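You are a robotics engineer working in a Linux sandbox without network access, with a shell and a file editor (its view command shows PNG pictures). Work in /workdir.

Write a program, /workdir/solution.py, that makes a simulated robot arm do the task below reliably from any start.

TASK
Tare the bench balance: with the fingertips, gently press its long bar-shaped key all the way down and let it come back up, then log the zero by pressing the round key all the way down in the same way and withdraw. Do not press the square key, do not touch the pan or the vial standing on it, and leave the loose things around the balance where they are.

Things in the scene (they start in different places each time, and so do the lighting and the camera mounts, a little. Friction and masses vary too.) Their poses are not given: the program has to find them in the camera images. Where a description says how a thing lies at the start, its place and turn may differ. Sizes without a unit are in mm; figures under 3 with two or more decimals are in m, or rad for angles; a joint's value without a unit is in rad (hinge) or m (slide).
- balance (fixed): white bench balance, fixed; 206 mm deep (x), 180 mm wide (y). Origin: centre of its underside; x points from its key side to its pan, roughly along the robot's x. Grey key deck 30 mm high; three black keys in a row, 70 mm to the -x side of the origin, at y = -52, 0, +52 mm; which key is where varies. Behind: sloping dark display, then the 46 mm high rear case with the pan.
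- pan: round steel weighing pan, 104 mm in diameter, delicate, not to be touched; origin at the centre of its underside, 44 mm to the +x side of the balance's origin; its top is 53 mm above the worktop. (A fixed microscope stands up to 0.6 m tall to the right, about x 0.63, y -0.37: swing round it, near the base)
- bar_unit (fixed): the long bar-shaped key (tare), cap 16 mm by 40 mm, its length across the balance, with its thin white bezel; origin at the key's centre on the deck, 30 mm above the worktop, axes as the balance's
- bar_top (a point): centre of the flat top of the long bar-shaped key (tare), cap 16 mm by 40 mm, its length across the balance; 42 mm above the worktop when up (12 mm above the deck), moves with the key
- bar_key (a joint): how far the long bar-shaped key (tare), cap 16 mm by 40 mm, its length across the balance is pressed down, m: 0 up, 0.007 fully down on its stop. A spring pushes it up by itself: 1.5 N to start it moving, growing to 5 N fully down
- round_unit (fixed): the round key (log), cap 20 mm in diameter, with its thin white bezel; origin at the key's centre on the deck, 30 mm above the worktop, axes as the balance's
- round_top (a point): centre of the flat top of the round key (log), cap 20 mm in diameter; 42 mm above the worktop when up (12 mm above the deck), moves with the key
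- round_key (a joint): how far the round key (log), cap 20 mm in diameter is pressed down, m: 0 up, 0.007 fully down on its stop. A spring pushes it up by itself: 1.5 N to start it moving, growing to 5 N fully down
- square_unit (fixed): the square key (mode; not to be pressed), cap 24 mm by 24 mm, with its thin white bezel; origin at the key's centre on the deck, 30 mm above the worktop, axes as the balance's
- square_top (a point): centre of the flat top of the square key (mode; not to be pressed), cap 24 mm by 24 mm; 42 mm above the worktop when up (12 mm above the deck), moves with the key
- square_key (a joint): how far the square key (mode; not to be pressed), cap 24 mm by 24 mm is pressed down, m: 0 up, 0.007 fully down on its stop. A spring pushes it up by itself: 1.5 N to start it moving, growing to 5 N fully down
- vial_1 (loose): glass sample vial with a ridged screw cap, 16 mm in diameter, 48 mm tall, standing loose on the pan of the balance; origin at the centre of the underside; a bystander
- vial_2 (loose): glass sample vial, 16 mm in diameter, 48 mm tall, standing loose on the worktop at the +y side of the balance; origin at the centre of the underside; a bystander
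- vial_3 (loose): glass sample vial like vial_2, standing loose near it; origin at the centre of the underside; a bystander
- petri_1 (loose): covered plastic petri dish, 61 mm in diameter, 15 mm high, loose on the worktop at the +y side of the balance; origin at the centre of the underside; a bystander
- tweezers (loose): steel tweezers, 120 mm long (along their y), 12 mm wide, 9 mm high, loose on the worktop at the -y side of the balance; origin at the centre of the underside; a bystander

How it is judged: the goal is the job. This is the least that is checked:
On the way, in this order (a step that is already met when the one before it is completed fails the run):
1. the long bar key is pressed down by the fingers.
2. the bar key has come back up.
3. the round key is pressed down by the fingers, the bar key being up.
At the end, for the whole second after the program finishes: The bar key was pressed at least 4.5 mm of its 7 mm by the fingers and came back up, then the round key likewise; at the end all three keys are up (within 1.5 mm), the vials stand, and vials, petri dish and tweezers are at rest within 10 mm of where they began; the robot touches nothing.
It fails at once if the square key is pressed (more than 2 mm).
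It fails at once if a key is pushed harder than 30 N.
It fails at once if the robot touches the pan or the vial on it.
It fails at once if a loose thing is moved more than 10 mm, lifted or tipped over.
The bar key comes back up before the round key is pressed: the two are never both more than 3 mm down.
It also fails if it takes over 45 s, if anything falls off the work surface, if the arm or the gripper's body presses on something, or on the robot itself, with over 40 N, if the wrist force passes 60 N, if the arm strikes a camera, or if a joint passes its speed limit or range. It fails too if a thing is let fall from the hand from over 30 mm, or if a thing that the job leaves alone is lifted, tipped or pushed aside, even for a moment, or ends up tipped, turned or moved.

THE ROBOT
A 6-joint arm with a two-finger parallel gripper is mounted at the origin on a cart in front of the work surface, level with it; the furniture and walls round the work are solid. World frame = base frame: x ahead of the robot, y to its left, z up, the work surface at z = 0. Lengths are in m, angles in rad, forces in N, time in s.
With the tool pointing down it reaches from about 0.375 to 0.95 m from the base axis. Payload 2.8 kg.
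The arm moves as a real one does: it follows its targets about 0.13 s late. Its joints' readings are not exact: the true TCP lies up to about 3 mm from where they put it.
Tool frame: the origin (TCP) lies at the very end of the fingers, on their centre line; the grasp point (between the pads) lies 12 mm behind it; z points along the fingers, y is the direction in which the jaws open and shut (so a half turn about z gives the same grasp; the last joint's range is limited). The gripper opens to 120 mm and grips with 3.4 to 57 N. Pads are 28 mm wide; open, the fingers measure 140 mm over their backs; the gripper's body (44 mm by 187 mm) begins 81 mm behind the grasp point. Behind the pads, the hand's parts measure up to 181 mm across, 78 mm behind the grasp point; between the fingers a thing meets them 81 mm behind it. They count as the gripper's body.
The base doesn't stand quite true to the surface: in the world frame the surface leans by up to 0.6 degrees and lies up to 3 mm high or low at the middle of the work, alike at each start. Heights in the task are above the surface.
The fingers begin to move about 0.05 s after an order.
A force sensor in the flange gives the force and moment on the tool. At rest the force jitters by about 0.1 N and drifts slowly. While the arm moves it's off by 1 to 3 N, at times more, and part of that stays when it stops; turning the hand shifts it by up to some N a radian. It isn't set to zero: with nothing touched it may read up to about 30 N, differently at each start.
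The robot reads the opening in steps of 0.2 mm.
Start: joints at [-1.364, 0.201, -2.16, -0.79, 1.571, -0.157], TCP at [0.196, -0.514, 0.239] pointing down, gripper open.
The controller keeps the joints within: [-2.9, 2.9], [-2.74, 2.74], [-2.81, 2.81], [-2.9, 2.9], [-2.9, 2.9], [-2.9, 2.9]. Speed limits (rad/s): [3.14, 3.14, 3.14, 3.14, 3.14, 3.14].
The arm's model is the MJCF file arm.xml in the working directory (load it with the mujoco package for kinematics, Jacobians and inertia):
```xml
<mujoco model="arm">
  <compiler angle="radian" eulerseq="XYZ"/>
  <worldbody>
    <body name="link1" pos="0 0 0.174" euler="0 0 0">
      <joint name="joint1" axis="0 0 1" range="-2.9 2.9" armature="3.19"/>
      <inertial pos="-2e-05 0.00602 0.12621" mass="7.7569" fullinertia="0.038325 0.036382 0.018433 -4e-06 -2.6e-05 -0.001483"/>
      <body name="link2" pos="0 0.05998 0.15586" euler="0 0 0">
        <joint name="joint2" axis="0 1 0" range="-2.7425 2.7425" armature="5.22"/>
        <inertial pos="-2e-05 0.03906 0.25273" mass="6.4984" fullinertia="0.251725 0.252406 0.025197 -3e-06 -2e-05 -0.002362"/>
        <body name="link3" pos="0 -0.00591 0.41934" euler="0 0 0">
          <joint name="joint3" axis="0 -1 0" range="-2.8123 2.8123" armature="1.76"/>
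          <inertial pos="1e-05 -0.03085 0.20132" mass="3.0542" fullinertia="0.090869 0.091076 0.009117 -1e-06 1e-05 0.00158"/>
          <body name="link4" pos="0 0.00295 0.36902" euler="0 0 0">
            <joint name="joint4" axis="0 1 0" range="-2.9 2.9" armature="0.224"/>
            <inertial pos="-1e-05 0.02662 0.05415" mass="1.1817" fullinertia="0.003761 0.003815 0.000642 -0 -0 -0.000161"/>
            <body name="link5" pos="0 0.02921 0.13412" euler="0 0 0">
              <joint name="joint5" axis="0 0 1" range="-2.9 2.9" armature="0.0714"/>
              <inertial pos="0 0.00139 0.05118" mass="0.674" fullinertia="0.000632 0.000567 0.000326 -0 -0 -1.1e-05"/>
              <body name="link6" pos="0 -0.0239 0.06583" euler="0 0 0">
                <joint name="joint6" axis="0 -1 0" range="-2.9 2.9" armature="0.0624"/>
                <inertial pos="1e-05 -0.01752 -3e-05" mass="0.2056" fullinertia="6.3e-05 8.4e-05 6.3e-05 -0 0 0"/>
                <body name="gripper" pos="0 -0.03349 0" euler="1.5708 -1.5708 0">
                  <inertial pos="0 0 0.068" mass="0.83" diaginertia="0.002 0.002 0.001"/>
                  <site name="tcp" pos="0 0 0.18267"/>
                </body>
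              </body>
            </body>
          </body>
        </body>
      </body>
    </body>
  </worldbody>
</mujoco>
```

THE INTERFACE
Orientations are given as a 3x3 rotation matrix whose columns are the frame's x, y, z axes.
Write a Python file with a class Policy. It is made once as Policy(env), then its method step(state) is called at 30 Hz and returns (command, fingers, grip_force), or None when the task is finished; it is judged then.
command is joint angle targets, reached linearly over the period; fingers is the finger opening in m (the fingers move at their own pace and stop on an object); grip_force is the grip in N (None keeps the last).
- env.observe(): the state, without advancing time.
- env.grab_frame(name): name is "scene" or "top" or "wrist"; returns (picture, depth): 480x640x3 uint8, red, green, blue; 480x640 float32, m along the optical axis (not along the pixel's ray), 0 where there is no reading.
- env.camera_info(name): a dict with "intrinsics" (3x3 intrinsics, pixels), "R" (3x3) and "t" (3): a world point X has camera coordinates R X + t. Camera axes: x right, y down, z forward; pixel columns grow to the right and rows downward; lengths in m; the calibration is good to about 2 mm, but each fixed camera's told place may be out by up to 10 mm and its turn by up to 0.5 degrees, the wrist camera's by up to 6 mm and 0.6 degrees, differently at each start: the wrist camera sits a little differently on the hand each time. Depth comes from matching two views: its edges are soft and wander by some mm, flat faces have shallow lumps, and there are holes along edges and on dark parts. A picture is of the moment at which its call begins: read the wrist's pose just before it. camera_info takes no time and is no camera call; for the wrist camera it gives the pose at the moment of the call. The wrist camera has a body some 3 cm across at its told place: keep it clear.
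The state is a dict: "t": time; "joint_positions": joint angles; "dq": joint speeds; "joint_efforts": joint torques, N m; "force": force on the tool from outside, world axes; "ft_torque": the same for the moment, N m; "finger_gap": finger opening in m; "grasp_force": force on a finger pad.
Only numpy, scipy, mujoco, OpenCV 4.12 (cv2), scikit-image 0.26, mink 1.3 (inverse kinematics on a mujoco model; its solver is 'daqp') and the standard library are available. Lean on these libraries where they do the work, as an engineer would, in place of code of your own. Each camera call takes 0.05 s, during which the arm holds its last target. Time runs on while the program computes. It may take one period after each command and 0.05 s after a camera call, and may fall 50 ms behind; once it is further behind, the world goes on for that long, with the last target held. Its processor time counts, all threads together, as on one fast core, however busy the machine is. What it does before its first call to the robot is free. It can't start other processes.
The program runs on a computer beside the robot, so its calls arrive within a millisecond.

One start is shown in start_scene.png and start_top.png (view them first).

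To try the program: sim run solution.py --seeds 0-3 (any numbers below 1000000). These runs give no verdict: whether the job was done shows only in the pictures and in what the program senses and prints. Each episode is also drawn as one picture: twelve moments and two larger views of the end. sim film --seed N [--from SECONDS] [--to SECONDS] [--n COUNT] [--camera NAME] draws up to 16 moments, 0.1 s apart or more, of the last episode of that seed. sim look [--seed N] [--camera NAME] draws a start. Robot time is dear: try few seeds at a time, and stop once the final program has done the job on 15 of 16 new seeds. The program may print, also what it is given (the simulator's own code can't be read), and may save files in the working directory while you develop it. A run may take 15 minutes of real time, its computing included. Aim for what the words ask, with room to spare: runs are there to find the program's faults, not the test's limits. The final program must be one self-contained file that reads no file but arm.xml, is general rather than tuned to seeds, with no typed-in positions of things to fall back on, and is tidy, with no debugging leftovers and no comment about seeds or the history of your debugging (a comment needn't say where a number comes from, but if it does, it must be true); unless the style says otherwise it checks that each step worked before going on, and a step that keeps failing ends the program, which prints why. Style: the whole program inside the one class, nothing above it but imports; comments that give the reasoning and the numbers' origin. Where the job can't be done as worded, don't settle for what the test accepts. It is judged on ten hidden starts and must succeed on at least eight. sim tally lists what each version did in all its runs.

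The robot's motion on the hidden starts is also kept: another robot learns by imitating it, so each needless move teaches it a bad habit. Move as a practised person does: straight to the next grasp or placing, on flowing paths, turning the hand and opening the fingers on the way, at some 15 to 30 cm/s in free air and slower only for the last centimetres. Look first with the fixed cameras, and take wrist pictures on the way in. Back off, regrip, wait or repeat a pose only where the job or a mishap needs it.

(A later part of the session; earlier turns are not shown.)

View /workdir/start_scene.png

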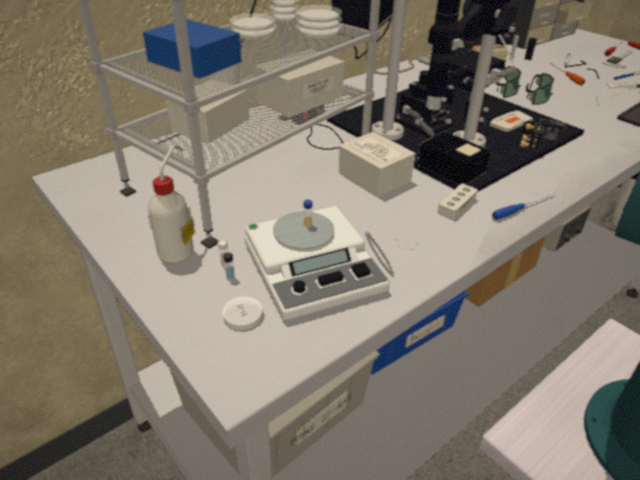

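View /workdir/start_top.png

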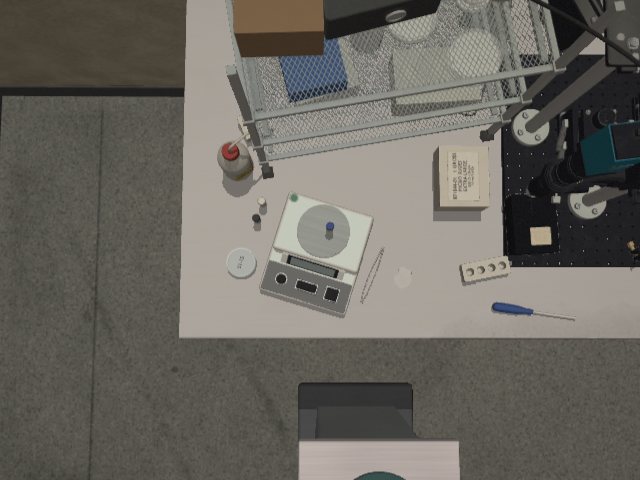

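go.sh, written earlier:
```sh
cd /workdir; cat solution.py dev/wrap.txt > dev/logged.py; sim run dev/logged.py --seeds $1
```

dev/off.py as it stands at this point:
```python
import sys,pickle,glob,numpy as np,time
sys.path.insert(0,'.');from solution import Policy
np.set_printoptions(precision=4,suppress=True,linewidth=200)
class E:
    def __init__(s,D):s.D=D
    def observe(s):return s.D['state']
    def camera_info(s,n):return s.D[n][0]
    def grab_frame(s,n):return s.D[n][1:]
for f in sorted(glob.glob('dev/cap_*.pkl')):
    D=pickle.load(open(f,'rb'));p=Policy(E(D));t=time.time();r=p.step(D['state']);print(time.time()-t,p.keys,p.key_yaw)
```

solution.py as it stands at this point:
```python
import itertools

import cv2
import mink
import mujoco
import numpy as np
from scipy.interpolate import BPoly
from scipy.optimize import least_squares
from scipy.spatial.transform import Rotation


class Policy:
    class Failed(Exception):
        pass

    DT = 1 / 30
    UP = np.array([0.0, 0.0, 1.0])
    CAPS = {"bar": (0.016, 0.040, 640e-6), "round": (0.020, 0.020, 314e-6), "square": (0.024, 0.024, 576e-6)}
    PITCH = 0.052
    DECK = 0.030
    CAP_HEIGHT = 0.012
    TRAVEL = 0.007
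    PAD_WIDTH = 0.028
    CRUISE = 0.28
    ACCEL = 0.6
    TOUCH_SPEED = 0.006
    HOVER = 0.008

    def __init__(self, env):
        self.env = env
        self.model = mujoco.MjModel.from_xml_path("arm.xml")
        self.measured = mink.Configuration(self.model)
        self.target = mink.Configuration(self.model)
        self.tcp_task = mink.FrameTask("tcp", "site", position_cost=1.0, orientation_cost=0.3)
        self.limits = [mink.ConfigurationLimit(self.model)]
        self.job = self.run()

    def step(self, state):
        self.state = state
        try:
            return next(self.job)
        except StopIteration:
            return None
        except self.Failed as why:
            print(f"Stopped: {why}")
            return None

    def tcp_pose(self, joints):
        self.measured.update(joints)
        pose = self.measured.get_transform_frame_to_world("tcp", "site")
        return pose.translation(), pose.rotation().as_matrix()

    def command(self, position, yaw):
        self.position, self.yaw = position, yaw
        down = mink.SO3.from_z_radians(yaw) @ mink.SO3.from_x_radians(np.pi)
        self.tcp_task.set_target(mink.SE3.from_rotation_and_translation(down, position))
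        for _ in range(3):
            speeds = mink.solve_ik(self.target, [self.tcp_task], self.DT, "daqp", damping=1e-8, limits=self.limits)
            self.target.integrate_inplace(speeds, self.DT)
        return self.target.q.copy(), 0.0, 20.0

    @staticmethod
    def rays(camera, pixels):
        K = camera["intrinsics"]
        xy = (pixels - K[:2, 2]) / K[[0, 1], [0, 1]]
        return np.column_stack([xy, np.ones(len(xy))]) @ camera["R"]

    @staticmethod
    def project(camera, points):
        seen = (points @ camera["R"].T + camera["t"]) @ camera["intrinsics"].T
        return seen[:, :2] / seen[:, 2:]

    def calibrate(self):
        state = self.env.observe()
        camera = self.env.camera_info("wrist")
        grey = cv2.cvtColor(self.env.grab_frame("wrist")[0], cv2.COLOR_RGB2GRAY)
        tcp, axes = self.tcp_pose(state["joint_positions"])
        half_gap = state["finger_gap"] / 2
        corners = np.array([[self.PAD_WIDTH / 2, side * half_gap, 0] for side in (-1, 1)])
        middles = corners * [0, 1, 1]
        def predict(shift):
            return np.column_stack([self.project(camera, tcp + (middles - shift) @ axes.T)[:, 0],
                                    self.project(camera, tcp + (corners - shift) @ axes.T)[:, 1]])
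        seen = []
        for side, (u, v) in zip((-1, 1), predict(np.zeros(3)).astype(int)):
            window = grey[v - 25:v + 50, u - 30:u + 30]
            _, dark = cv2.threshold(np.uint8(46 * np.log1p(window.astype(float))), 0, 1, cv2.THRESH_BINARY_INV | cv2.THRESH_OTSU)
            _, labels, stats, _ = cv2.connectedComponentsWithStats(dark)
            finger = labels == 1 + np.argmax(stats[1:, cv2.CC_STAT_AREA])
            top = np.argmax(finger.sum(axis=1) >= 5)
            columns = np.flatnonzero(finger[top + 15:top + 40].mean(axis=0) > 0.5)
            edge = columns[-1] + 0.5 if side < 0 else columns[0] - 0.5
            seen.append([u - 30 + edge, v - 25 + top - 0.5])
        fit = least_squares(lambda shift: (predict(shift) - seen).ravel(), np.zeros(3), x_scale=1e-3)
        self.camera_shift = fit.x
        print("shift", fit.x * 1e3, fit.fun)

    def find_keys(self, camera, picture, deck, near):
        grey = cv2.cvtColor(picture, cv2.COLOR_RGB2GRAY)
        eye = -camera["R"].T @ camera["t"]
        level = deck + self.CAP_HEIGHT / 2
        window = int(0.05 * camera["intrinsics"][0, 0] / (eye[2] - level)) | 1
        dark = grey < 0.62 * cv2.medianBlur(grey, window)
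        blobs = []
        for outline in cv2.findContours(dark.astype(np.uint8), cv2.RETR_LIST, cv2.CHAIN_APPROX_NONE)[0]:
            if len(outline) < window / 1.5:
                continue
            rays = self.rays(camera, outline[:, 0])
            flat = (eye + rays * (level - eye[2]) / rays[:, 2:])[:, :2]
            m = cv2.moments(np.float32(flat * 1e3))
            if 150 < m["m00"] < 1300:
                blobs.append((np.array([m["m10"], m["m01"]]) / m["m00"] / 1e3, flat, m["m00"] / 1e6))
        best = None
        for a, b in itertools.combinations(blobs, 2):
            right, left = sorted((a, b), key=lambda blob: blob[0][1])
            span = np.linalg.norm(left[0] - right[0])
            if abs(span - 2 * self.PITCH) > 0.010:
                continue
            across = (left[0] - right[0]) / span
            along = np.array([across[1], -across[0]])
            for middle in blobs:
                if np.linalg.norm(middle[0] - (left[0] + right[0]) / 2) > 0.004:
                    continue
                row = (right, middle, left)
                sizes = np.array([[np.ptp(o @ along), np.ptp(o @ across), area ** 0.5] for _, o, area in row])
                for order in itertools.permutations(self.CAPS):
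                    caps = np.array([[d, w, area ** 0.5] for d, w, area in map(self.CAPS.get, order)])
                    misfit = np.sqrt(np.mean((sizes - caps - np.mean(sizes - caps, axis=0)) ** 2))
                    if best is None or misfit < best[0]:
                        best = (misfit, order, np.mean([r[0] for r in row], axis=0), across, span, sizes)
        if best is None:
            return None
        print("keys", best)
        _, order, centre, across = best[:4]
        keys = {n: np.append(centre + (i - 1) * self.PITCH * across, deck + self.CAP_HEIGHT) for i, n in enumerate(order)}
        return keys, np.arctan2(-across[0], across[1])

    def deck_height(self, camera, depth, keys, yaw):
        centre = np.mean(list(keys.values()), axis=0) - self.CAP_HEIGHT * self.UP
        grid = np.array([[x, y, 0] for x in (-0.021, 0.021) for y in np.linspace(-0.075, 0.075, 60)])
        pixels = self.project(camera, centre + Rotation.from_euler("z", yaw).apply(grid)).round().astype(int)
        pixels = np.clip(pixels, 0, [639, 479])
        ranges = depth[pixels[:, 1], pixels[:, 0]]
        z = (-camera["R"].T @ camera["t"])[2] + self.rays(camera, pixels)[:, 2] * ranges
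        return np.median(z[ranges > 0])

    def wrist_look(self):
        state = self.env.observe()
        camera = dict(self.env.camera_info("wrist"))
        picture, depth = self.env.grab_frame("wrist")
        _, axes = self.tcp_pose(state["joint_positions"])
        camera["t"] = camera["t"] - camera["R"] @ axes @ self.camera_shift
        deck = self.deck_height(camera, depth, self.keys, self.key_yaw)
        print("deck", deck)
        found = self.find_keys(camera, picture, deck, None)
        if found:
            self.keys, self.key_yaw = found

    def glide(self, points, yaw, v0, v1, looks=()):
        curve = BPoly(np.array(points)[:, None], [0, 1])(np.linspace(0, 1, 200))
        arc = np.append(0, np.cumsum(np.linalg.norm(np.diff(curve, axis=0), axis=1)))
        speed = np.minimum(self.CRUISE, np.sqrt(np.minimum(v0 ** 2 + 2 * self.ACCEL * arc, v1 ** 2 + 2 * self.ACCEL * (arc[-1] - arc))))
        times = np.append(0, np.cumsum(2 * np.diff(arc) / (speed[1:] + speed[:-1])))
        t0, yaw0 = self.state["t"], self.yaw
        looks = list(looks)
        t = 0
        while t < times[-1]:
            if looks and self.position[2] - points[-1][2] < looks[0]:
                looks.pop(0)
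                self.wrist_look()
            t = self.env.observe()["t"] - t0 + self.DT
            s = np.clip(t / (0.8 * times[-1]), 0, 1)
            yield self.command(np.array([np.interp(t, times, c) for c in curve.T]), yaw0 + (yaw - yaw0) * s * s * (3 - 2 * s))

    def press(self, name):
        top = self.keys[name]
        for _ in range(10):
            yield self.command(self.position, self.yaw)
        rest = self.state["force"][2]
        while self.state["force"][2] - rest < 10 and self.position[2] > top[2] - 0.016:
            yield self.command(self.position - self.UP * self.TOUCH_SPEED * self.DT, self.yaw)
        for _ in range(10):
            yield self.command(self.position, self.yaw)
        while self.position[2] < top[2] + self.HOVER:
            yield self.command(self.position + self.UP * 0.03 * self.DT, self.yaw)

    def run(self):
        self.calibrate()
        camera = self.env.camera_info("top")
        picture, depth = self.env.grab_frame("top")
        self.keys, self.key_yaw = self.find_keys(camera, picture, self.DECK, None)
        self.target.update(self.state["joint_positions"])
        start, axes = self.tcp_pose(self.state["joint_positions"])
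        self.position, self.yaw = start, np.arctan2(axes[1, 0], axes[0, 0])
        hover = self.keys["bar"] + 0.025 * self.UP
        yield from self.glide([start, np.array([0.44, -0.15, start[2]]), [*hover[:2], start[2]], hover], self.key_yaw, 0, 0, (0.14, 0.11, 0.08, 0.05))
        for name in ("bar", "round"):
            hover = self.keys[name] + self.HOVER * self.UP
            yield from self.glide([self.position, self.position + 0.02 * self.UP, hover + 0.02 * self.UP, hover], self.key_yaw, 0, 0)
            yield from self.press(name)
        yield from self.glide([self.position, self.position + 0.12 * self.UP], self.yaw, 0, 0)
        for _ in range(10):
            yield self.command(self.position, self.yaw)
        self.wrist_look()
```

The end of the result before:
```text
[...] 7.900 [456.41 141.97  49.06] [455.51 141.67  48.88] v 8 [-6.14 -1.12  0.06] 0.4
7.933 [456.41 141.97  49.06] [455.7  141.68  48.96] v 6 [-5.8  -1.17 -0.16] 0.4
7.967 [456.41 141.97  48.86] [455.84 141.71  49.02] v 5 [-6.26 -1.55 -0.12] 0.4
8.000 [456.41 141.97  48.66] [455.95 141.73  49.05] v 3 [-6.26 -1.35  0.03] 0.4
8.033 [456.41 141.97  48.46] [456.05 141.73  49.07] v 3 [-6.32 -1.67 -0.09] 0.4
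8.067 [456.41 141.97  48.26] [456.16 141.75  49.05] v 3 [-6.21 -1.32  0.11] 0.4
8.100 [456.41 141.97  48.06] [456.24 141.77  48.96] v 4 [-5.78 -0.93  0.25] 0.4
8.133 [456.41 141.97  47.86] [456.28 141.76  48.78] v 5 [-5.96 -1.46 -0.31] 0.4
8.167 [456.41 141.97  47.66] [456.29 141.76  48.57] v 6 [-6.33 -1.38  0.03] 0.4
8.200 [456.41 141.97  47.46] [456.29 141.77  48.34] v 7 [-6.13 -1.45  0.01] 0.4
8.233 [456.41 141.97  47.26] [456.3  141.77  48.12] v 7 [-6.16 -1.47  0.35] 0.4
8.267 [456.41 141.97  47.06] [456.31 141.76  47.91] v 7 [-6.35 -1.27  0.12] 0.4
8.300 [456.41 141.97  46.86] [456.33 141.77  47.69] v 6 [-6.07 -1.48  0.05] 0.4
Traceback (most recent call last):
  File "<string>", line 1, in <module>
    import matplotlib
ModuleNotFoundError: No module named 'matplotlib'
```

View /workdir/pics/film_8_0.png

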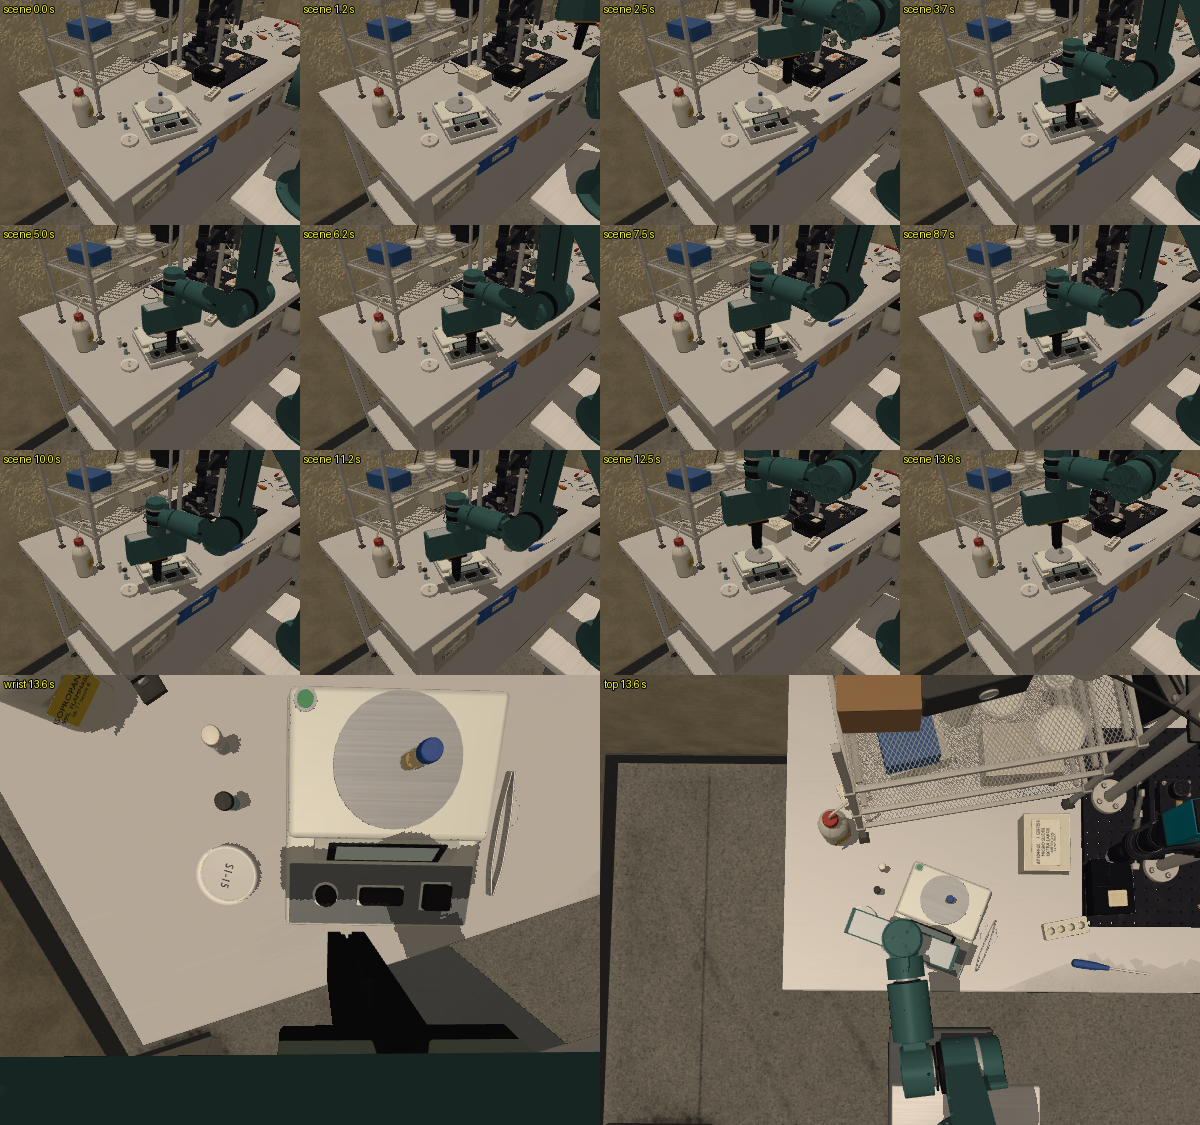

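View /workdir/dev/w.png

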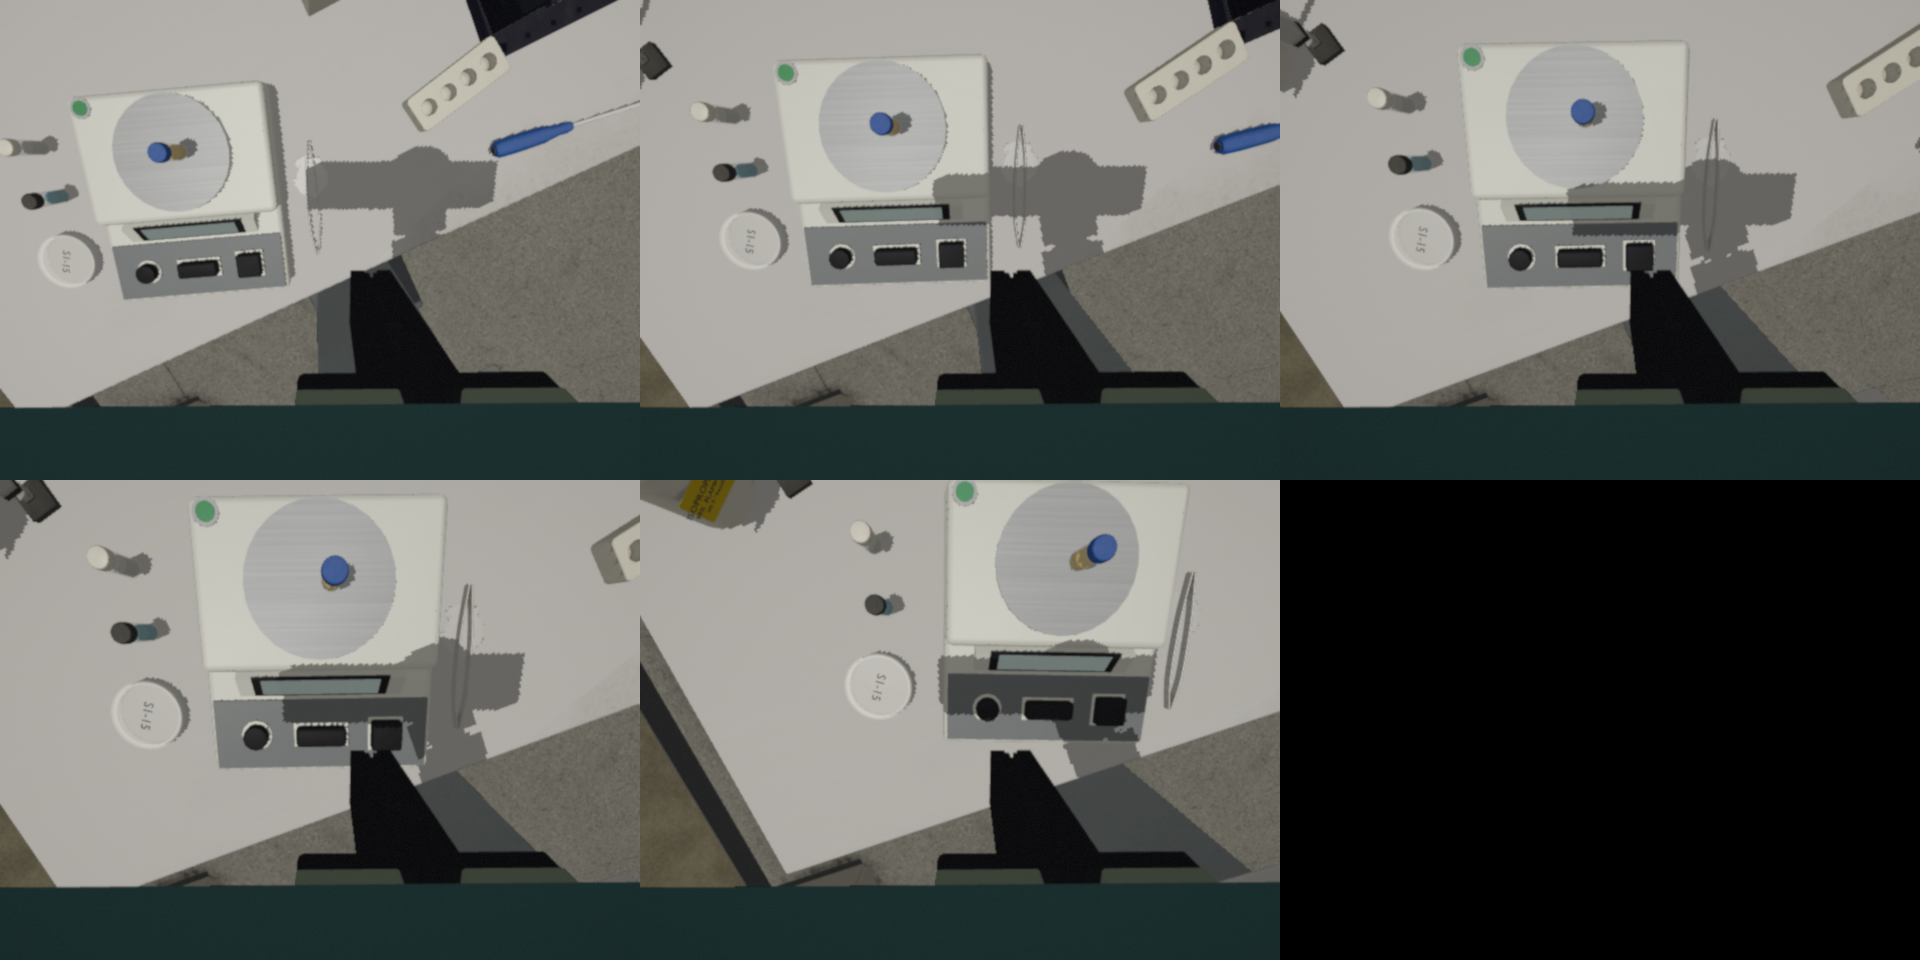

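```bash
cd /workdir; cat > solution.py <<'E'
import itertools

import cv2
import mink
import mujoco
import numpy as np
from scipy.interpolate import BPoly
from scipy.optimize import least_squares
from scipy.spatial.transform import Rotation


class Policy:
    """Tares the balance: presses the bar key, then the round key, with shut fingertips.

    The top camera finds the row of keys, one wrist picture on the way in refines it, and
    the force sensor guides and checks each press. The job is a generator (run) that yields
    one command per period. A pose is (x, y, z, yaw) of the TCP, the tool pointing down.
    Units are m, rad, N and s.
    """

    class Failed(Exception):
        """A step keeps failing; the message says why."""

    DT = 1 / 30
    TRIES = 3

    # From the task's description.
    CAPS = {  # size along the balance, size across it, root of the area
        "bar": (0.016, 0.040, np.sqrt(0.016 * 0.040)),
        "round": (0.020, 0.020, np.sqrt(np.pi) * 0.010),
        "square": (0.024, 0.024, 0.024),
    }
    PITCH = 0.052
    DECK_HEIGHT = 0.030
    CAP_HEIGHT = 0.012
    TRAVEL = 0.007
    PAD_WIDTH = 0.028

    # The fingertips are rounded, so the outline that the wrist camera sees lies behind the
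    # TCP. Measured by comparing the keys' seen heights with their felt ones.
    TIP_ROUNDING = 0.0025

    CRUISE = 0.28  # within the 15 to 30 cm/s asked for in free air
    ACCEL = 0.5  # reaches or sheds that speed in 8 cm
    SWING_RADIUS = 0.50  # the microscope and the rack begin 0.64 m out, by the depth pictures
    HOVER = 0.010  # the slow part begins this far over a key: several times the camera's error
    HOP = 0.020  # handles of the arc between keys, which clears the square one by 2 cm

    # On its stop a key is stiff (about 13 N/mm, measured) and the arm obeys 0.13 s late, so
    # each mm/s of arrival speed adds some 2 N. Hence the creep over the last bit.
    TOUCH_SPEED = 0.020
    CREEP_SPEED = 0.002
    SAFE_SPEED = 0.006  # meeting the stop at this speed measured 18 N, of the 30 N allowed
    RELEASE_SPEED = 0.025
    TOUCH_FORCE = 0.9  # under the spring's 1.5 N preload, far over the 0.1 N jitter
    STOP_FORCE = 7.0  # the spring gives 5 N at most, so more than this is the stop

    def __init__(self, env):
        self.env = env
        model = mujoco.MjModel.from_xml_path("arm.xml")
        self.measured = mink.Configuration(model)
        self.target = mink.Configuration(model)
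        self.tcp_task = mink.FrameTask("tcp", "site", position_cost=1.0, orientation_cost=0.3)
        self.limits = [mink.ConfigurationLimit(model)]
        self.state = None
        self.pose = None  # last commanded pose
        self.speed = 0.0  # commanded speed along the current path
        self.keys = None  # name -> pose of the fingertips resting on that key's top
        self.camera_shift = np.zeros(3)  # wrist camera's true less told place, tool axes
        self.job = self.run()

    def step(self, state):
        self.state = state
        try:
            return next(self.job, None)
        except self.Failed as why:
            print(f"Stopped: {why}")
            return None

    # ------------------------------------------------------------------ the job

    def run(self):
        self.target.update(self.state["joint_positions"])
        tcp, axes = self.tcp(self.state)
        self.pose = np.append(tcp, np.arctan2(axes[1, 0], axes[0, 0]))

        self.calibrate_wrist_camera()
        if not any(self.look("top") for _ in range(self.TRIES)):
            raise self.Failed("the top camera shows no row of three keys")
        yield from self.swing_to("bar")
        yield from self.operate("bar")
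        yield from self.hop_to("round")
        yield from self.operate("round")
        yield from self.withdraw()
        print("Done: the bar key and then the round key went down to their stops and came back up.")

    def swing_to(self, name):
        """One curve from the start to just over a key, corrected by a wrist picture on the way."""
        goal = self.offset(self.keys[name], up=self.HOVER)
        # The first handle bends the curve round the base: outside the arm's least reach and
        # inside the microscope. The second keeps it high until it drops onto the key.
        bearing = (np.arctan2(self.pose[1], self.pose[0]) + np.arctan2(goal[1], goal[0])) / 2
        height = self.pose[2]
        bend = [self.SWING_RADIUS * np.cos(bearing), self.SWING_RADIUS * np.sin(bearing), height]
        path = self.curve([bend, [*goal[:2], height]], goal)

        # 12 cm short of the row the camera has all three keys in view, clear of the fingers.
        row = self.row_centre()
        path = yield from self.follow(path, self.TOUCH_SPEED,
                                      until=lambda: np.linalg.norm((self.pose - row)[:2]) < 0.12)
        if self.look("wrist"):
            correction = self.offset(self.keys[name], up=self.HOVER) - goal
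            yield from self.follow(path + np.outer(self.ease(path), correction), self.TOUCH_SPEED)
        else:
            yield from self.look_again()
            yield from self.hop_to(name)

    def hop_to(self, name):
        """An arc that ends straight down, just over a key."""
        goal = self.offset(self.keys[name], up=self.HOVER)
        handle = self.offset(goal, up=self.HOP)[:3]
        lift = [*self.pose[:2], max(self.pose[2], handle[2])]
        yield from self.follow(self.curve([lift, handle], goal), self.TOUCH_SPEED)

    def operate(self, name):
        """Presses and releases a key; after a bad press, looks afresh and tries again."""
        for attempt in range(self.TRIES):
            if attempt:
                yield from self.look_again()
                yield from self.hop_to(name)
            fault = yield from self.press(name)
            if fault is None:
                return
            print(f"The {name} key, try {attempt + 1}: {fault}")
        yield from self.withdraw()
        raise self.Failed(f"the {name} key failed {self.TRIES} times, last because {fault}")

    def press(self, name):
        """One stroke down to the stop and up off the key. Returns the fault, or None."""
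        seen_top = self.keys[name][2]
        if self.state["finger_gap"] > 0.003:
            return "the fingers have not shut"

        # The sensor has no zero and shifts as the hand turns: zero it on the last free
        # millimetres, which are covered at a steady speed.
        free = []
        while len(free) < 5 or self.height() > seen_top + 0.004:
            if self.pose[2] < seen_top - 0.003:
                yield from self.rise_to(seen_top + self.HOVER)
                return "the arm does not follow on the way down"
            free.append(self.state["force"][2])
            yield self.move_z(-self.TOUCH_SPEED)
        zero = np.median(free[-5:])

        # The top is the last height at which nothing was felt; the stop lies TRAVEL below.
        # Brake towards it, and in case the touch was missed also slow down by the seen height.
        top = self.height()
        while (push := self.state["force"][2] - zero) < self.STOP_FORCE:
            if self.pose[2] < seen_top - self.CAP_HEIGHT:
                yield from self.rise_to(seen_top + self.HOVER)
                return "no stop was felt"
            if push < self.TOUCH_FORCE:
                top = self.height()
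            to_go = self.pose[2] - (top - self.TRAVEL)
            fastest = self.TOUCH_SPEED if self.pose[2] > seen_top - 0.0045 else self.SAFE_SPEED
            yield self.move_z(-np.clip(to_go / 0.15, self.CREEP_SPEED, fastest))
        bottom = self.height()

        heights, forces = yield from self.rise_to(bottom + self.TRAVEL + 0.002)
        print(f"DBG {name} seen {seen_top*1e3:.1f} top {top*1e3:.1f} bottom {bottom*1e3:.1f} zero {np.round(np.array(free)-zero,1)} peak {forces.max()-zero:.1f} up {np.round(forces-zero,1)} {np.round((heights-bottom)*1e3,1)}")
        # A key gives way before it stops; the deck or a bezel stops the fingers at once.
        if top - bottom < self.TRAVEL - 0.002:
            return f"it gave only {1e3 * (top - bottom):.1f} mm"
        # A key that comes back keeps pushing on the fingers in the upper half of its travel.
        upper = (heights > bottom + self.TRAVEL / 2) & (heights < bottom + self.TRAVEL)
        if not upper.any() or np.median(forces[upper]) - zero < self.TOUCH_FORCE:
            return "it did not follow the fingers back up"
        # Touch is finer than sight, and all keys are equally high.
        for key in self.keys.values():
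            key[2] = bottom + self.TRAVEL
        return None

    def rise_to(self, height):
        """Rises until the fingertips are at a height; returns the heights and forces met."""
        trace = [(self.height(), self.state["force"][2])]
        while trace[-1][0] < height:
            if self.pose[2] > height + 0.02:
                raise self.Failed("the arm does not follow on the way up")
            yield self.move_z(self.RELEASE_SPEED)
            trace.append((self.height(), self.state["force"][2]))
        return np.transpose(trace)

    def withdraw(self):
        """Up and a little away from the pan, ending higher than the vial on it."""
        goal = self.offset(self.pose, ahead=-0.02, up=0.10)
        yield from self.follow(self.curve([self.offset(self.pose, up=0.05)[:3]], goal), 0.0)
        yield from self.settle()

    def look_again(self):
        """After a mishap: wrist pictures at rest, from places that move the hand's shadow."""
        row = self.row_centre()
        for left in (0.0, -0.08, 0.08):
            goal = self.offset(row, ahead=-0.01, left=left, up=0.15)
            yield from self.follow(self.curve([[*self.pose[:2], goal[2]]], goal), 0.0)
            yield from self.settle()
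            if self.look("wrist"):
                return
        raise self.Failed("the wrist camera shows no row of three keys")

    # ------------------------------------------------------------------ motion

    def tcp(self, state):
        """The TCP's place and axes by the joints' readings."""
        self.measured.update(state["joint_positions"])
        frame = self.measured.get_transform_frame_to_world("tcp", "site")
        return frame.translation(), frame.rotation().as_matrix()

    def height(self):
        return self.tcp(self.state)[0][2]

    def row_centre(self):
        return np.mean(list(self.keys.values()), axis=0)

    @staticmethod
    def offset(pose, ahead=0.0, left=0.0, up=0.0):
        """A pose shifted along its own heading."""
        return pose + np.append(Rotation.from_euler("z", pose[3]).apply([ahead, left, up]), 0.0)

    @staticmethod
    def arc_length(path):
        return np.append(0.0, np.cumsum(np.linalg.norm(np.diff(path[:, :3], axis=0), axis=1)))

    def ease(self, path):
        """A weight rising smoothly from 0 to 1 along a path, done before its last fifth."""
        arc = self.arc_length(path)
        share = np.minimum(arc / max(0.8 * arc[-1], 1e-9), 1.0)
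        return share ** 2 * (3 - 2 * share)

    def curve(self, handles, goal):
        """Poses along a Bezier curve from the present pose; the hand turns on the way."""
        points = np.array([self.pose[:3], *handles, goal[:3]])
        places = BPoly(points[:, None], [0, 1])(np.linspace(0, 1, 200))
        return np.column_stack([places, self.pose[3] + self.ease(places) * (goal[3] - self.pose[3])])

    def follow(self, path, end_speed, until=lambda: False):
        """Moves along a path at limited acceleration. Returns what is left of it."""
        arc = self.arc_length(path)
        done = 0.0
        while done < arc[-1] and not until():
            braking = np.sqrt(end_speed ** 2 + 2 * self.ACCEL * max(arc[-1] - done - self.speed * self.DT / 2, 1e-5))
            self.speed = min(self.CRUISE, self.speed + self.ACCEL * self.DT, braking)
            done += self.speed * self.DT
            yield self.command(np.array([np.interp(done, arc, column) for column in path.T]))
        return np.vstack([self.pose, path[arc > done]])

    def move_z(self, velocity):
        self.speed = abs(velocity)
        return self.command(self.offset(self.pose, up=velocity * self.DT))

    def settle(self):
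        """Holds for 0.2 s, in which the lagging arm arrives."""
        for _ in range(6):
            yield self.move_z(0.0)

    def command(self, pose):
        """Joint targets for a pose, with the fingers shut so that they press as one tip."""
        self.pose = pose
        down = mink.SO3.from_z_radians(pose[3]) @ mink.SO3.from_x_radians(np.pi)
        self.tcp_task.set_target(mink.SE3.from_rotation_and_translation(down, pose[:3]))
        for _ in range(3):  # successive poses are close, so this converges
            speeds = mink.solve_ik(self.target, [self.tcp_task], self.DT, "daqp", damping=1e-8, limits=self.limits)
            self.target.integrate_inplace(speeds, self.DT)
        return self.target.q.copy(), 0.0, 20.0

    # ------------------------------------------------------------------ vision

    @staticmethod
    def rays(camera, pixels):
        """World directions through pixels, scaled to unit depth."""
        K = camera["intrinsics"]
        return np.column_stack([(pixels - K[:2, 2]) / np.diag(K)[:2], np.ones(len(pixels))]) @ camera["R"]

    @staticmethod
    def project(camera, points):
        seen = (points @ camera["R"].T + camera["t"]) @ camera["intrinsics"].T
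        return seen[:, :2] / seen[:, 2:]

    def calibrate_wrist_camera(self):
        """Measures the camera's mounting error from where it sees the open fingertips.

        The told place may be out by 6 mm, much for a 16 mm key. Each tip's inner edge gives
        a column and its front corner a row: four numbers for the three of the shift. The
        shift also takes up the 0.6 degrees of turn, at the fingertips' distance.
        """
        state = self.env.observe()
        camera = self.env.camera_info("wrist")
        grey = cv2.cvtColor(self.env.grab_frame("wrist")[0], cv2.COLOR_RGB2GRAY)
        tcp, axes = self.tcp(state)
        sides = (-1, 1)
        edges = np.array([[0.0, side * state["finger_gap"] / 2, -self.TIP_ROUNDING] for side in sides])
        corners = edges + [self.PAD_WIDTH / 2, 0.0, 0.0]

        def predict(shift):
            return np.column_stack([self.project(camera, tcp + (edges - shift) @ axes.T)[:, 0],
                                    self.project(camera, tcp + (corners - shift) @ axes.T)[:, 1]])

        # A tip is the largest dark patch near its told place (a mm is about 2 pixels here).
        # Taking logarithms keeps Otsu's threshold from parting the floor from the bright bench.
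        levels = np.uint8(255 * np.log1p(grey.astype(float)) / np.log(256))
        seen = []
        for side, (left, top) in zip(sides, predict(np.zeros(3)).astype(int) - [30, 25]):
            window = levels[top:top + 75, left:left + 60]
            dark = cv2.threshold(window, 0, 1, cv2.THRESH_BINARY_INV | cv2.THRESH_OTSU)[1]
            labels = cv2.connectedComponents(dark)[1]
            finger = labels == np.argmax(np.bincount(labels[dark > 0], minlength=1))
            row = np.argmax(finger.sum(axis=1) >= 5)
            width = np.median(finger[row:row + 50].sum(axis=1)[15:40]) if row < 50 else 0
            seen.append([left + (width if side < 0 else 60 - width) - 0.5, top + row - 0.5])

        fit = least_squares(lambda shift: (predict(shift) - seen).ravel(), np.zeros(3), x_scale=1e-3)
        print("DBG shift", fit.x * 1e3, fit.fun)
        if np.linalg.norm(fit.x) < 0.012 and np.abs(fit.fun).max() < 3:
            self.camera_shift = fit.x
        else:
            print("The fingertips are unclear in the wrist picture; keeping the camera's told place.")

    def look(self, name):
        """Takes a picture and updates the keys' poses. Returns whether the row was found."""
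        _, axes = self.tcp(self.env.observe())
        camera = dict(self.env.camera_info(name))
        picture, depth = self.env.grab_frame(name)
        if name == "wrist":
            camera["t"] = camera["t"] - camera["R"] @ axes @ self.camera_shift
        eye = -camera["R"].T @ camera["t"]

        # A cap's outline takes in its top and its near side, so it is centred at half height.
        level = self.DECK_HEIGHT + self.CAP_HEIGHT / 2
        rows = [row for blobs in self.dark_blobs(camera, eye, picture, level) for row in self.key_rows(blobs)]
        if not rows:
            return False
        misfit, order, centre, yaw = min(rows, key=lambda row: row[0])

        # Black caps give poor depth: measure the grey deck in a strip on each side of them.
        strips = [[x, y, 0.0] for x in (-0.021, 0.021) for y in np.linspace(-0.07, 0.07, 60)]
        spots = np.append(centre, self.DECK_HEIGHT) + Rotation.from_euler("z", yaw).apply(strips)
        pixels = np.clip(self.project(camera, spots).round().astype(int), 0, np.flip(depth.shape) - 1)
        ranges = depth[pixels[:, 1], pixels[:, 0]]
        heights = eye[2] + self.rays(camera, pixels)[:, 2] * ranges
        # Camera and worktop errors come to under 2 cm; anything further off is not the deck.
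        heights = heights[(ranges > 0) & (np.abs(heights - self.DECK_HEIGHT) < 0.025)]
        if len(heights) < len(strips) / 3:
            return False
        deck = np.median(heights)

        centre = eye[:2] + (centre - eye[:2]) * (deck + self.CAP_HEIGHT / 2 - eye[2]) / (level - eye[2])
        middle = np.array([*centre, deck + self.CAP_HEIGHT, yaw])
        self.keys = {key: self.offset(middle, left=(i - 1) * self.PITCH) for i, key in enumerate(order)}
        print("DBG", name, order, np.round(middle, 4), "misfit %.2f" % (misfit * 1e3), len(rows), len(heights))
        return True

    def dark_blobs(self, camera, eye, picture, level):
        """For several thresholds, the key-sized dark patches as (centre, outline, root of area).

        Dark is relative to the surrounding 5 cm, which cancels the lighting. Low thresholds
        part a cap from a shadow; high ones keep a cap that has a sheen.
        """
        grey = cv2.cvtColor(picture, cv2.COLOR_RGB2GRAY)
        window = int(0.05 * camera["intrinsics"][0, 0] / (eye[2] - level)) | 1
        surround = cv2.medianBlur(grey, window).astype(np.float32)
        for ratio in (0.4, 0.52, 0.64, 0.76):
            blobs = []
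            dark = np.uint8(grey < ratio * surround)
            for outline in cv2.findContours(dark, cv2.RETR_LIST, cv2.CHAIN_APPROX_NONE)[0]:
                if len(outline) < window / 2:  # a cap's rim is over a window long
                    continue
                rays = self.rays(camera, outline[:, 0])
                flat = (eye + rays * (level - eye[2]) / rays[:, 2:])[:, :2]
                moments = cv2.moments(np.float32(flat * 1e3))
                area = moments["m00"]
                if 150 < area < 1300:  # mm2: half the round cap to twice the bar
                    centre = np.array([moments["m10"], moments["m01"]]) / area
                    blobs.append((centre / 1e3, flat, np.sqrt(area) / 1e3))
            yield blobs

    def key_rows(self, blobs):
        """Triples spaced and shaped like the keys, as (misfit, names from the right, centre, yaw)."""
        # The balance faces roughly along x, so y sorts its keys from right to left.
        blobs = sorted(blobs, key=lambda blob: blob[0][1])
        centres = np.reshape([blob[0] for blob in blobs], (-1, 2))
        spans = np.linalg.norm(centres[:, None] - centres, axis=2)
        for right, left in np.argwhere(np.triu(np.abs(spans - 2 * self.PITCH) < 0.006)):
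            strays = np.linalg.norm(centres - (centres[right] + centres[left]) / 2, axis=1)
            if strays.min() > 0.003:
                continue
            triple = [right, np.argmin(strays), left]
            across = (centres[left] - centres[right]) / spans[right, left]
            along = np.array([across[1], -across[0]])
            sizes = np.array([[np.ptp(outline @ along), np.ptp(outline @ across), root]
                              for _, outline, root in (blobs[i] for i in triple)])
            for order in itertools.permutations(self.CAPS):
                errors = sizes - [self.CAPS[key] for key in order]
                # Blur and slant grow or shrink all caps alike, so that part is discounted.
                # Mistaking round for square, the closest pair, would leave a misfit of 4 mm.
                common = errors.mean(axis=0)
                misfit = np.sqrt(np.mean((errors - 0.75 * common) ** 2))
                if misfit < 0.002:
                    yield misfit, order, centres[triple].mean(axis=0), np.arctan2(along[1], along[0])
E
sed -i 's/p.keys,p.key_yaw/""/' dev/off.py; python dev/off.py
sed -i "s/getattr(s,'position',np.zeros(3))/s.pose[:3]/" dev/wrap.txt
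cat > dev/geo.py <<'E'
# path geometry and key visibility over a wide range of balance poses
import sys,pickle,glob,numpy as np,itertools
sys.path.insert(0,'.');from solution import Policy
np.set_printoptions(precision=3,suppress=True,linewidth=200)
D=pickle.load(open(sorted(glob.glob('dev/cap_*.pkl'))[0],'rb'))
p=Policy(None);t0,R0=p.tcp(D['state']);ci=D['wrist'][0]
Rc=ci['R']@R0;tc=ci['R']@t0+ci['t']
res=[]
for x,y,yaw,i in itertools.product((.40,.55),(0,.12,.24),(-.7,0,.7),(-1,0,1)):
    p.target.update(D['state']['joint_positions']);p.pose=np.append(t0,np.arctan2(R0[1,0],R0[0,0]));p.speed=0
    mid=np.array([x,y,.042,yaw]);js=[j for j in(-1,0,1) if j!=i]
    p.keys={n:p.offset(mid,left=j*.052) for n,j in zip(('bar','round','square'),[i]+js)}
    H=[];Q=[];uv=[]
    def look(n):
        t,R=p.tcp({'joint_positions':Q[-4]})
        X=np.array([k[:3] for k in p.keys.values()]);c=((X-t)@R)@Rc.T+tc;u=c@ci['intrinsics'].T;uv.append(u[:,:2]/u[:,2:]);return True
    p.look=look
    for q,_,_ in p.swing_to('bar'):H.append(p.pose.copy());Q.append(q)
    H=np.array(H);Q=np.array(Q)
    vial=p.offset(mid,ahead=.114)
    res.append([x,y,yaw,i,np.hypot(*H[:,:2].T).min(),np.hypot(*(H[:,:2]-[.63,-.37]).T).min(),np.abs(np.diff(Q,axis=0)).max()*30,np.abs(Q).max(),*uv[0].min(0),*uv[0].max(0),np.hypot(*(H[H[:,2]<.14,:2]-vial[:2]).T).min(),np.linalg.norm(p.tcp({'joint_positions':Q[-1]})[0]-H[-1,:3])*1e3])
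res=np.array(res);print('x y yaw i rmin micro dq qmax umin vmin umax vmax pan ikerr');print(res.min(0));print(res.max(0))
print(res[res[:,11]>320])
E
python dev/geo.py
```

```text
DBG shift [ 2.6855 -1.62    0.7333] [ 0.      0.5097 -0.     -0.5101]
DBG top ('round', 'bar', 'square') [0.5268 0.0375 0.0506 0.0458] misfit 1.03 4 120
0.031282663345336914 
DBG shift [ 1.7476 -2.5418  2.6441] [-0.0001 -0.9896  0.0001  0.9904]
DBG top ('square', 'bar', 'round') [ 0.4458  0.0916  0.0402 -0.3755] misfit 0.90 3 120
0.032277584075927734 
DBG shift [-1.8799 -1.068   3.8076] [-0.     -0.4923  0.      0.4927]
DBG top ('bar', 'round', 'square') [0.505  0.0497 0.0544 0.3773] misfit 0.61 3 119
0.03352165222167969 
DBG shift [0.8415 3.3872 1.6907] [-0.     -0.491   0.      0.4914]
DBG top ('round', 'square', 'bar') [0.4983 0.0786 0.0372 0.4328] misfit 0.88 4 120
0.028647661209106445 
DBG shift [-5.8355 -2.2505 -0.7094] [ 0.      0.5029 -0.     -0.5033]
DBG top ('square', 'bar', 'round') [ 0.4087  0.1809  0.0346 -0.0458] misfit 0.84 3 120
0.028325557708740234 
DBG shift [-2.6652 -1.0215 -3.5554] [-0.     -0.995   0.      0.9958]
DBG top ('round', 'square', 'bar') [ 0.4567  0.0487  0.0343 -0.6156] misfit 0.54 4 120
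0.03293204307556152 
x y yaw i rmin micro dq qmax umin vmin umax vmax pan ikerr
[  0.4     0.     -0.7    -1.      0.369   0.236   0.635   2.335 115.372  54.657 241.812  70.568   0.088   0.   ]
[  0.55    0.24    0.7     1.      0.487   0.317   1.637   2.756 233.827 331.726 355.578 332.709   0.125   0.   ]
[[  0.4     0.12   -0.7     1.      0.415   0.3     0.916   2.533 200.456 323.312 302.979 326.066   0.093   0.   ]
 [  0.4     0.24   -0.7     0.      0.398   0.31    0.903   2.565 182.25  322.954 289.935 323.391   0.088   0.   ]
 [  0.4     0.24   -0.7     1.      0.407   0.308   0.772   2.534 205.555 331.726 310.282 332.709   0.09    0.   ]]
```

```bash
cd /workdir; sh dev/go.sh 2-5
```

```text
seed 2: ran (10.28 s)
  peaks (forces smoothed over 0.04 s; joint_speed as a share of its limit): {'wrist_N': 9.89, 'joint_speed': 0.24}
  printed:
    DBG shift [ 2.7361362  -1.61063075  0.67020694] [ 3.71280207e-05  5.08637598e-01 -3.71528668e-05 -5.09035324e-01]
    DBG top ('round', 'bar', 'square') [0.5268 0.0375 0.0504 0.0458] misfit 1.03 4 119
    DBG wrist ('round', 'bar', 'square') [0.5183 0.037  0.0405 0.0434] misfit 1.30 2 119
    DBG bar seen 40.5 top 43.9 bottom 36.6 zero [-1.1 -0.4 -0.5 -0.4 -0.5 -0.3 -0.  -0.  -0.   0.1  0.1 -0.4  0.  -0.3] peak 8.3 up [ 7.1  7.9  8.3  7.8  8.2  7.9  6.6  4.5  4.   3.5  2.1  1.7  1.6  0.5
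     -1.  -0.7 -1.1] [ 0.  -0.  -0.  -0.  -0.  -0.   0.   0.2  0.8  1.5  2.2  3.2  4.5  5.9
      7.3  8.6  9.7]
    DBG round seen 43.6 top 43.8 bottom 36.6 zero [-0.5 -0.2 -0.3 -0.9 -0.3 -0.2  0.5 -0.1  0.   0.  -0.1  0.1 -0.1] peak 8.2 up [ 7.5  8.   8.2  7.9  8.2  7.9  7.2  4.3  4.1  3.7  3.   1.8  1.3  1.
     -0.  -0.4 -0.4] [ 0.  -0.  -0.  -0.  -0.  -0.   0.   0.3  0.9  1.9  2.7  3.7  4.9  6.3
      7.7  8.9 10.1]
    Done: the bar key and then the round key went down to their stops and came back up.
    /workdir/dev/log/1799217887_351.pkl
seed 3: ran (10.52 s)
  peaks (forces smoothed over 0.04 s; joint_speed as a share of its limit): {'wrist_N': 10.76, 'joint_speed': 0.23}
  printed:
    DBG shift [-1.8296156  -1.05869184  3.743958  ] [-2.56664191e-05 -4.93354870e-01  2.56841142e-05  4.93751305e-01]
    DBG top ('bar', 'round', 'square') [0.505  0.0497 0.0542 0.3781] misfit 0.61 3 119
    DBG wrist ('bar', 'round', 'square') [0.5022 0.0595 0.0436 0.3762] misfit 1.03 3 119
    DBG bar seen 43.6 top 44.1 bottom 36.6 zero [-0.6 -0.1 -0.9 -0.4  0.1 -0.3 -0.1 -0.   0.   0.   0.   0.4 -0.3 -0.5] peak 8.8 up [ 7.8  8.2  8.8  7.9  8.6  8.1  7.1  4.4  3.9  3.5  2.7  2.5  1.3  2.
     -0.5 -0.3 -0.4] [ 0.  -0.  -0.  -0.  -0.  -0.   0.   0.2  0.8  1.5  2.2  3.2  4.5  5.9
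      7.3  8.6  9.8]
    DBG round seen 43.6 top 43.8 bottom 36.6 zero [-1.1 -0.3 -0.5  0.   0.3  0.6  0.2  0.  -0.3  0.1 -0.   0.4] peak 8.7 up [ 7.5  8.1  8.7  7.9  8.4  8.   6.5  4.2  4.2  3.9  3.2  2.2  2.3  1.3
     -0.3 -0. ] [ 0.  -0.  -0.  -0.  -0.  -0.   0.   0.4  1.3  2.3  3.1  4.   5.2  6.5
      7.8  9.1]
    Done: the bar key and then the round key went down to their stops and came back up.
    /workdir/dev/log/1799217886_4203.pkl
seed 4: ran (10.62 s)
  peaks (forces smoothed over 0.04 s; joint_speed as a share of its limit): {'wrist_N': 10.81, 'joint_speed': 0.3}
  printed:
    DBG shift [-2.61403016 -1.01206855 -3.6191747 ] [-3.02347127e-05 -9.95999272e-01  3.02637513e-05  9.96766392e-01]
    DBG top ('round', 'square', 'bar') [ 0.4568  0.0488  0.0345 -0.6164] misfit 0.54 4 117
    DBG wrist ('round', 'square', 'bar') [ 0.462   0.0483  0.0427 -0.5991] misfit 0.95 3 120
    DBG bar seen 42.7 top 43.2 bottom 36.5 zero [-0.7 -0.5 -0.9 -0.2 -0.2  0.3 -0.3 -0.8 -0.4  0.   0.1 -0.2  0.1 -0. ] peak 9.0 up [ 7.7  8.5  9.   8.3  8.8  8.4  6.2  4.   4.   3.5  2.5  2.   1.2  1.2
     -0.5 -0.9 -0.7] [ 0.  -0.  -0.  -0.  -0.  -0.   0.   0.3  0.9  1.6  2.3  3.3  4.6  6.1
      7.4  8.6  9.8]
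    DBG round seen 43.5 top 44.1 bottom 36.7 zero [-0.8 -0.  -0.1  0.2  0.2  0.4 -0.1 -0.1  0.  -0.4 -0.4  0.1  0. ] peak 8.4 up [ 7.1  7.6  8.4  7.8  8.1  7.1  3.4  3.5  3.9  3.1  2.1  1.6  1.   0.1
     -0.6 -0.5] [ 0.  -0.  -0.  -0.  -0.  -0.   0.3  1.1  2.1  2.8  3.6  4.7  5.9  7.1
      8.3  9.5]
    Done: the bar key and then the round key went down to their stops and came back up.
    /workdir/dev/log/1799217886_10567.pkl
seed 5: ran (10.78 s)
  peaks (forces smoothed over 0.04 s; joint_speed as a share of its limit): {'wrist_N': 10.49, 'joint_speed': 0.3}
  printed:
    DBG shift [-5.78467472 -2.24106047 -0.77361214] [ 8.84651971e-06  5.01943336e-01 -8.85349777e-06 -5.02337759e-01]
    DBG top ('square', 'bar', 'round') [ 0.4087  0.1809  0.0351 -0.0458] misfit 0.84 3 119
    DBG wrist ('square', 'bar', 'round') [ 0.4062  0.1813  0.041  -0.0434] misfit 0.74 3 120
    DBG bar seen 41.0 top 43.7 bottom 36.5 zero [-0.8 -1.3 -0.4 -0.4 -0.1 -0.3 -0.6 -0.3  0.1 -0.5 -0.1  0.3  0.   0.2] peak 8.8 up [ 7.3  8.   8.4  7.9  8.8  7.9  4.7  4.5  3.9  3.1  2.7  1.7  1.5  0.3
     -1.  -0.8 -1. ] [ 0.  -0.  -0.  -0.  -0.  -0.   0.1  0.7  1.3  1.9  2.7  3.8  5.2  6.5
      7.7  8.9 10. ]
    DBG round seen 43.5 top 43.7 bottom 36.3 zero [-0.7 -1.1 -0.6 -0.4 -0.2 -0.2 -0.  -0.3  0.  -0.1  0.   0.1 -0.5] peak 8.8 up [ 7.6  8.7  8.8  8.3  8.8  8.6  4.1  4.3  3.6  3.6  3.   1.6  1.8  0.9
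     -0.3 -0.4 -1.2] [ 0.  -0.  -0.  -0.  -0.  -0.   0.1  0.5  1.2  2.   2.9  3.9  5.2  6.5
      7.8  9.  10.1]
    Done: the bar key and then the round key went down to their stops and came back up.
    /workdir/dev/log/1799217886_1943.pkl
seed 2 drawn, picture: /workdir/pics/film_12_2.png
seed 3 drawn, picture: /workdir/pics/film_12_3.png
seed 4 drawn, picture: /workdir/pics/film_12_4.png
seed 5 drawn, picture: /workdir/pics/film_12_5.png
4 run
```

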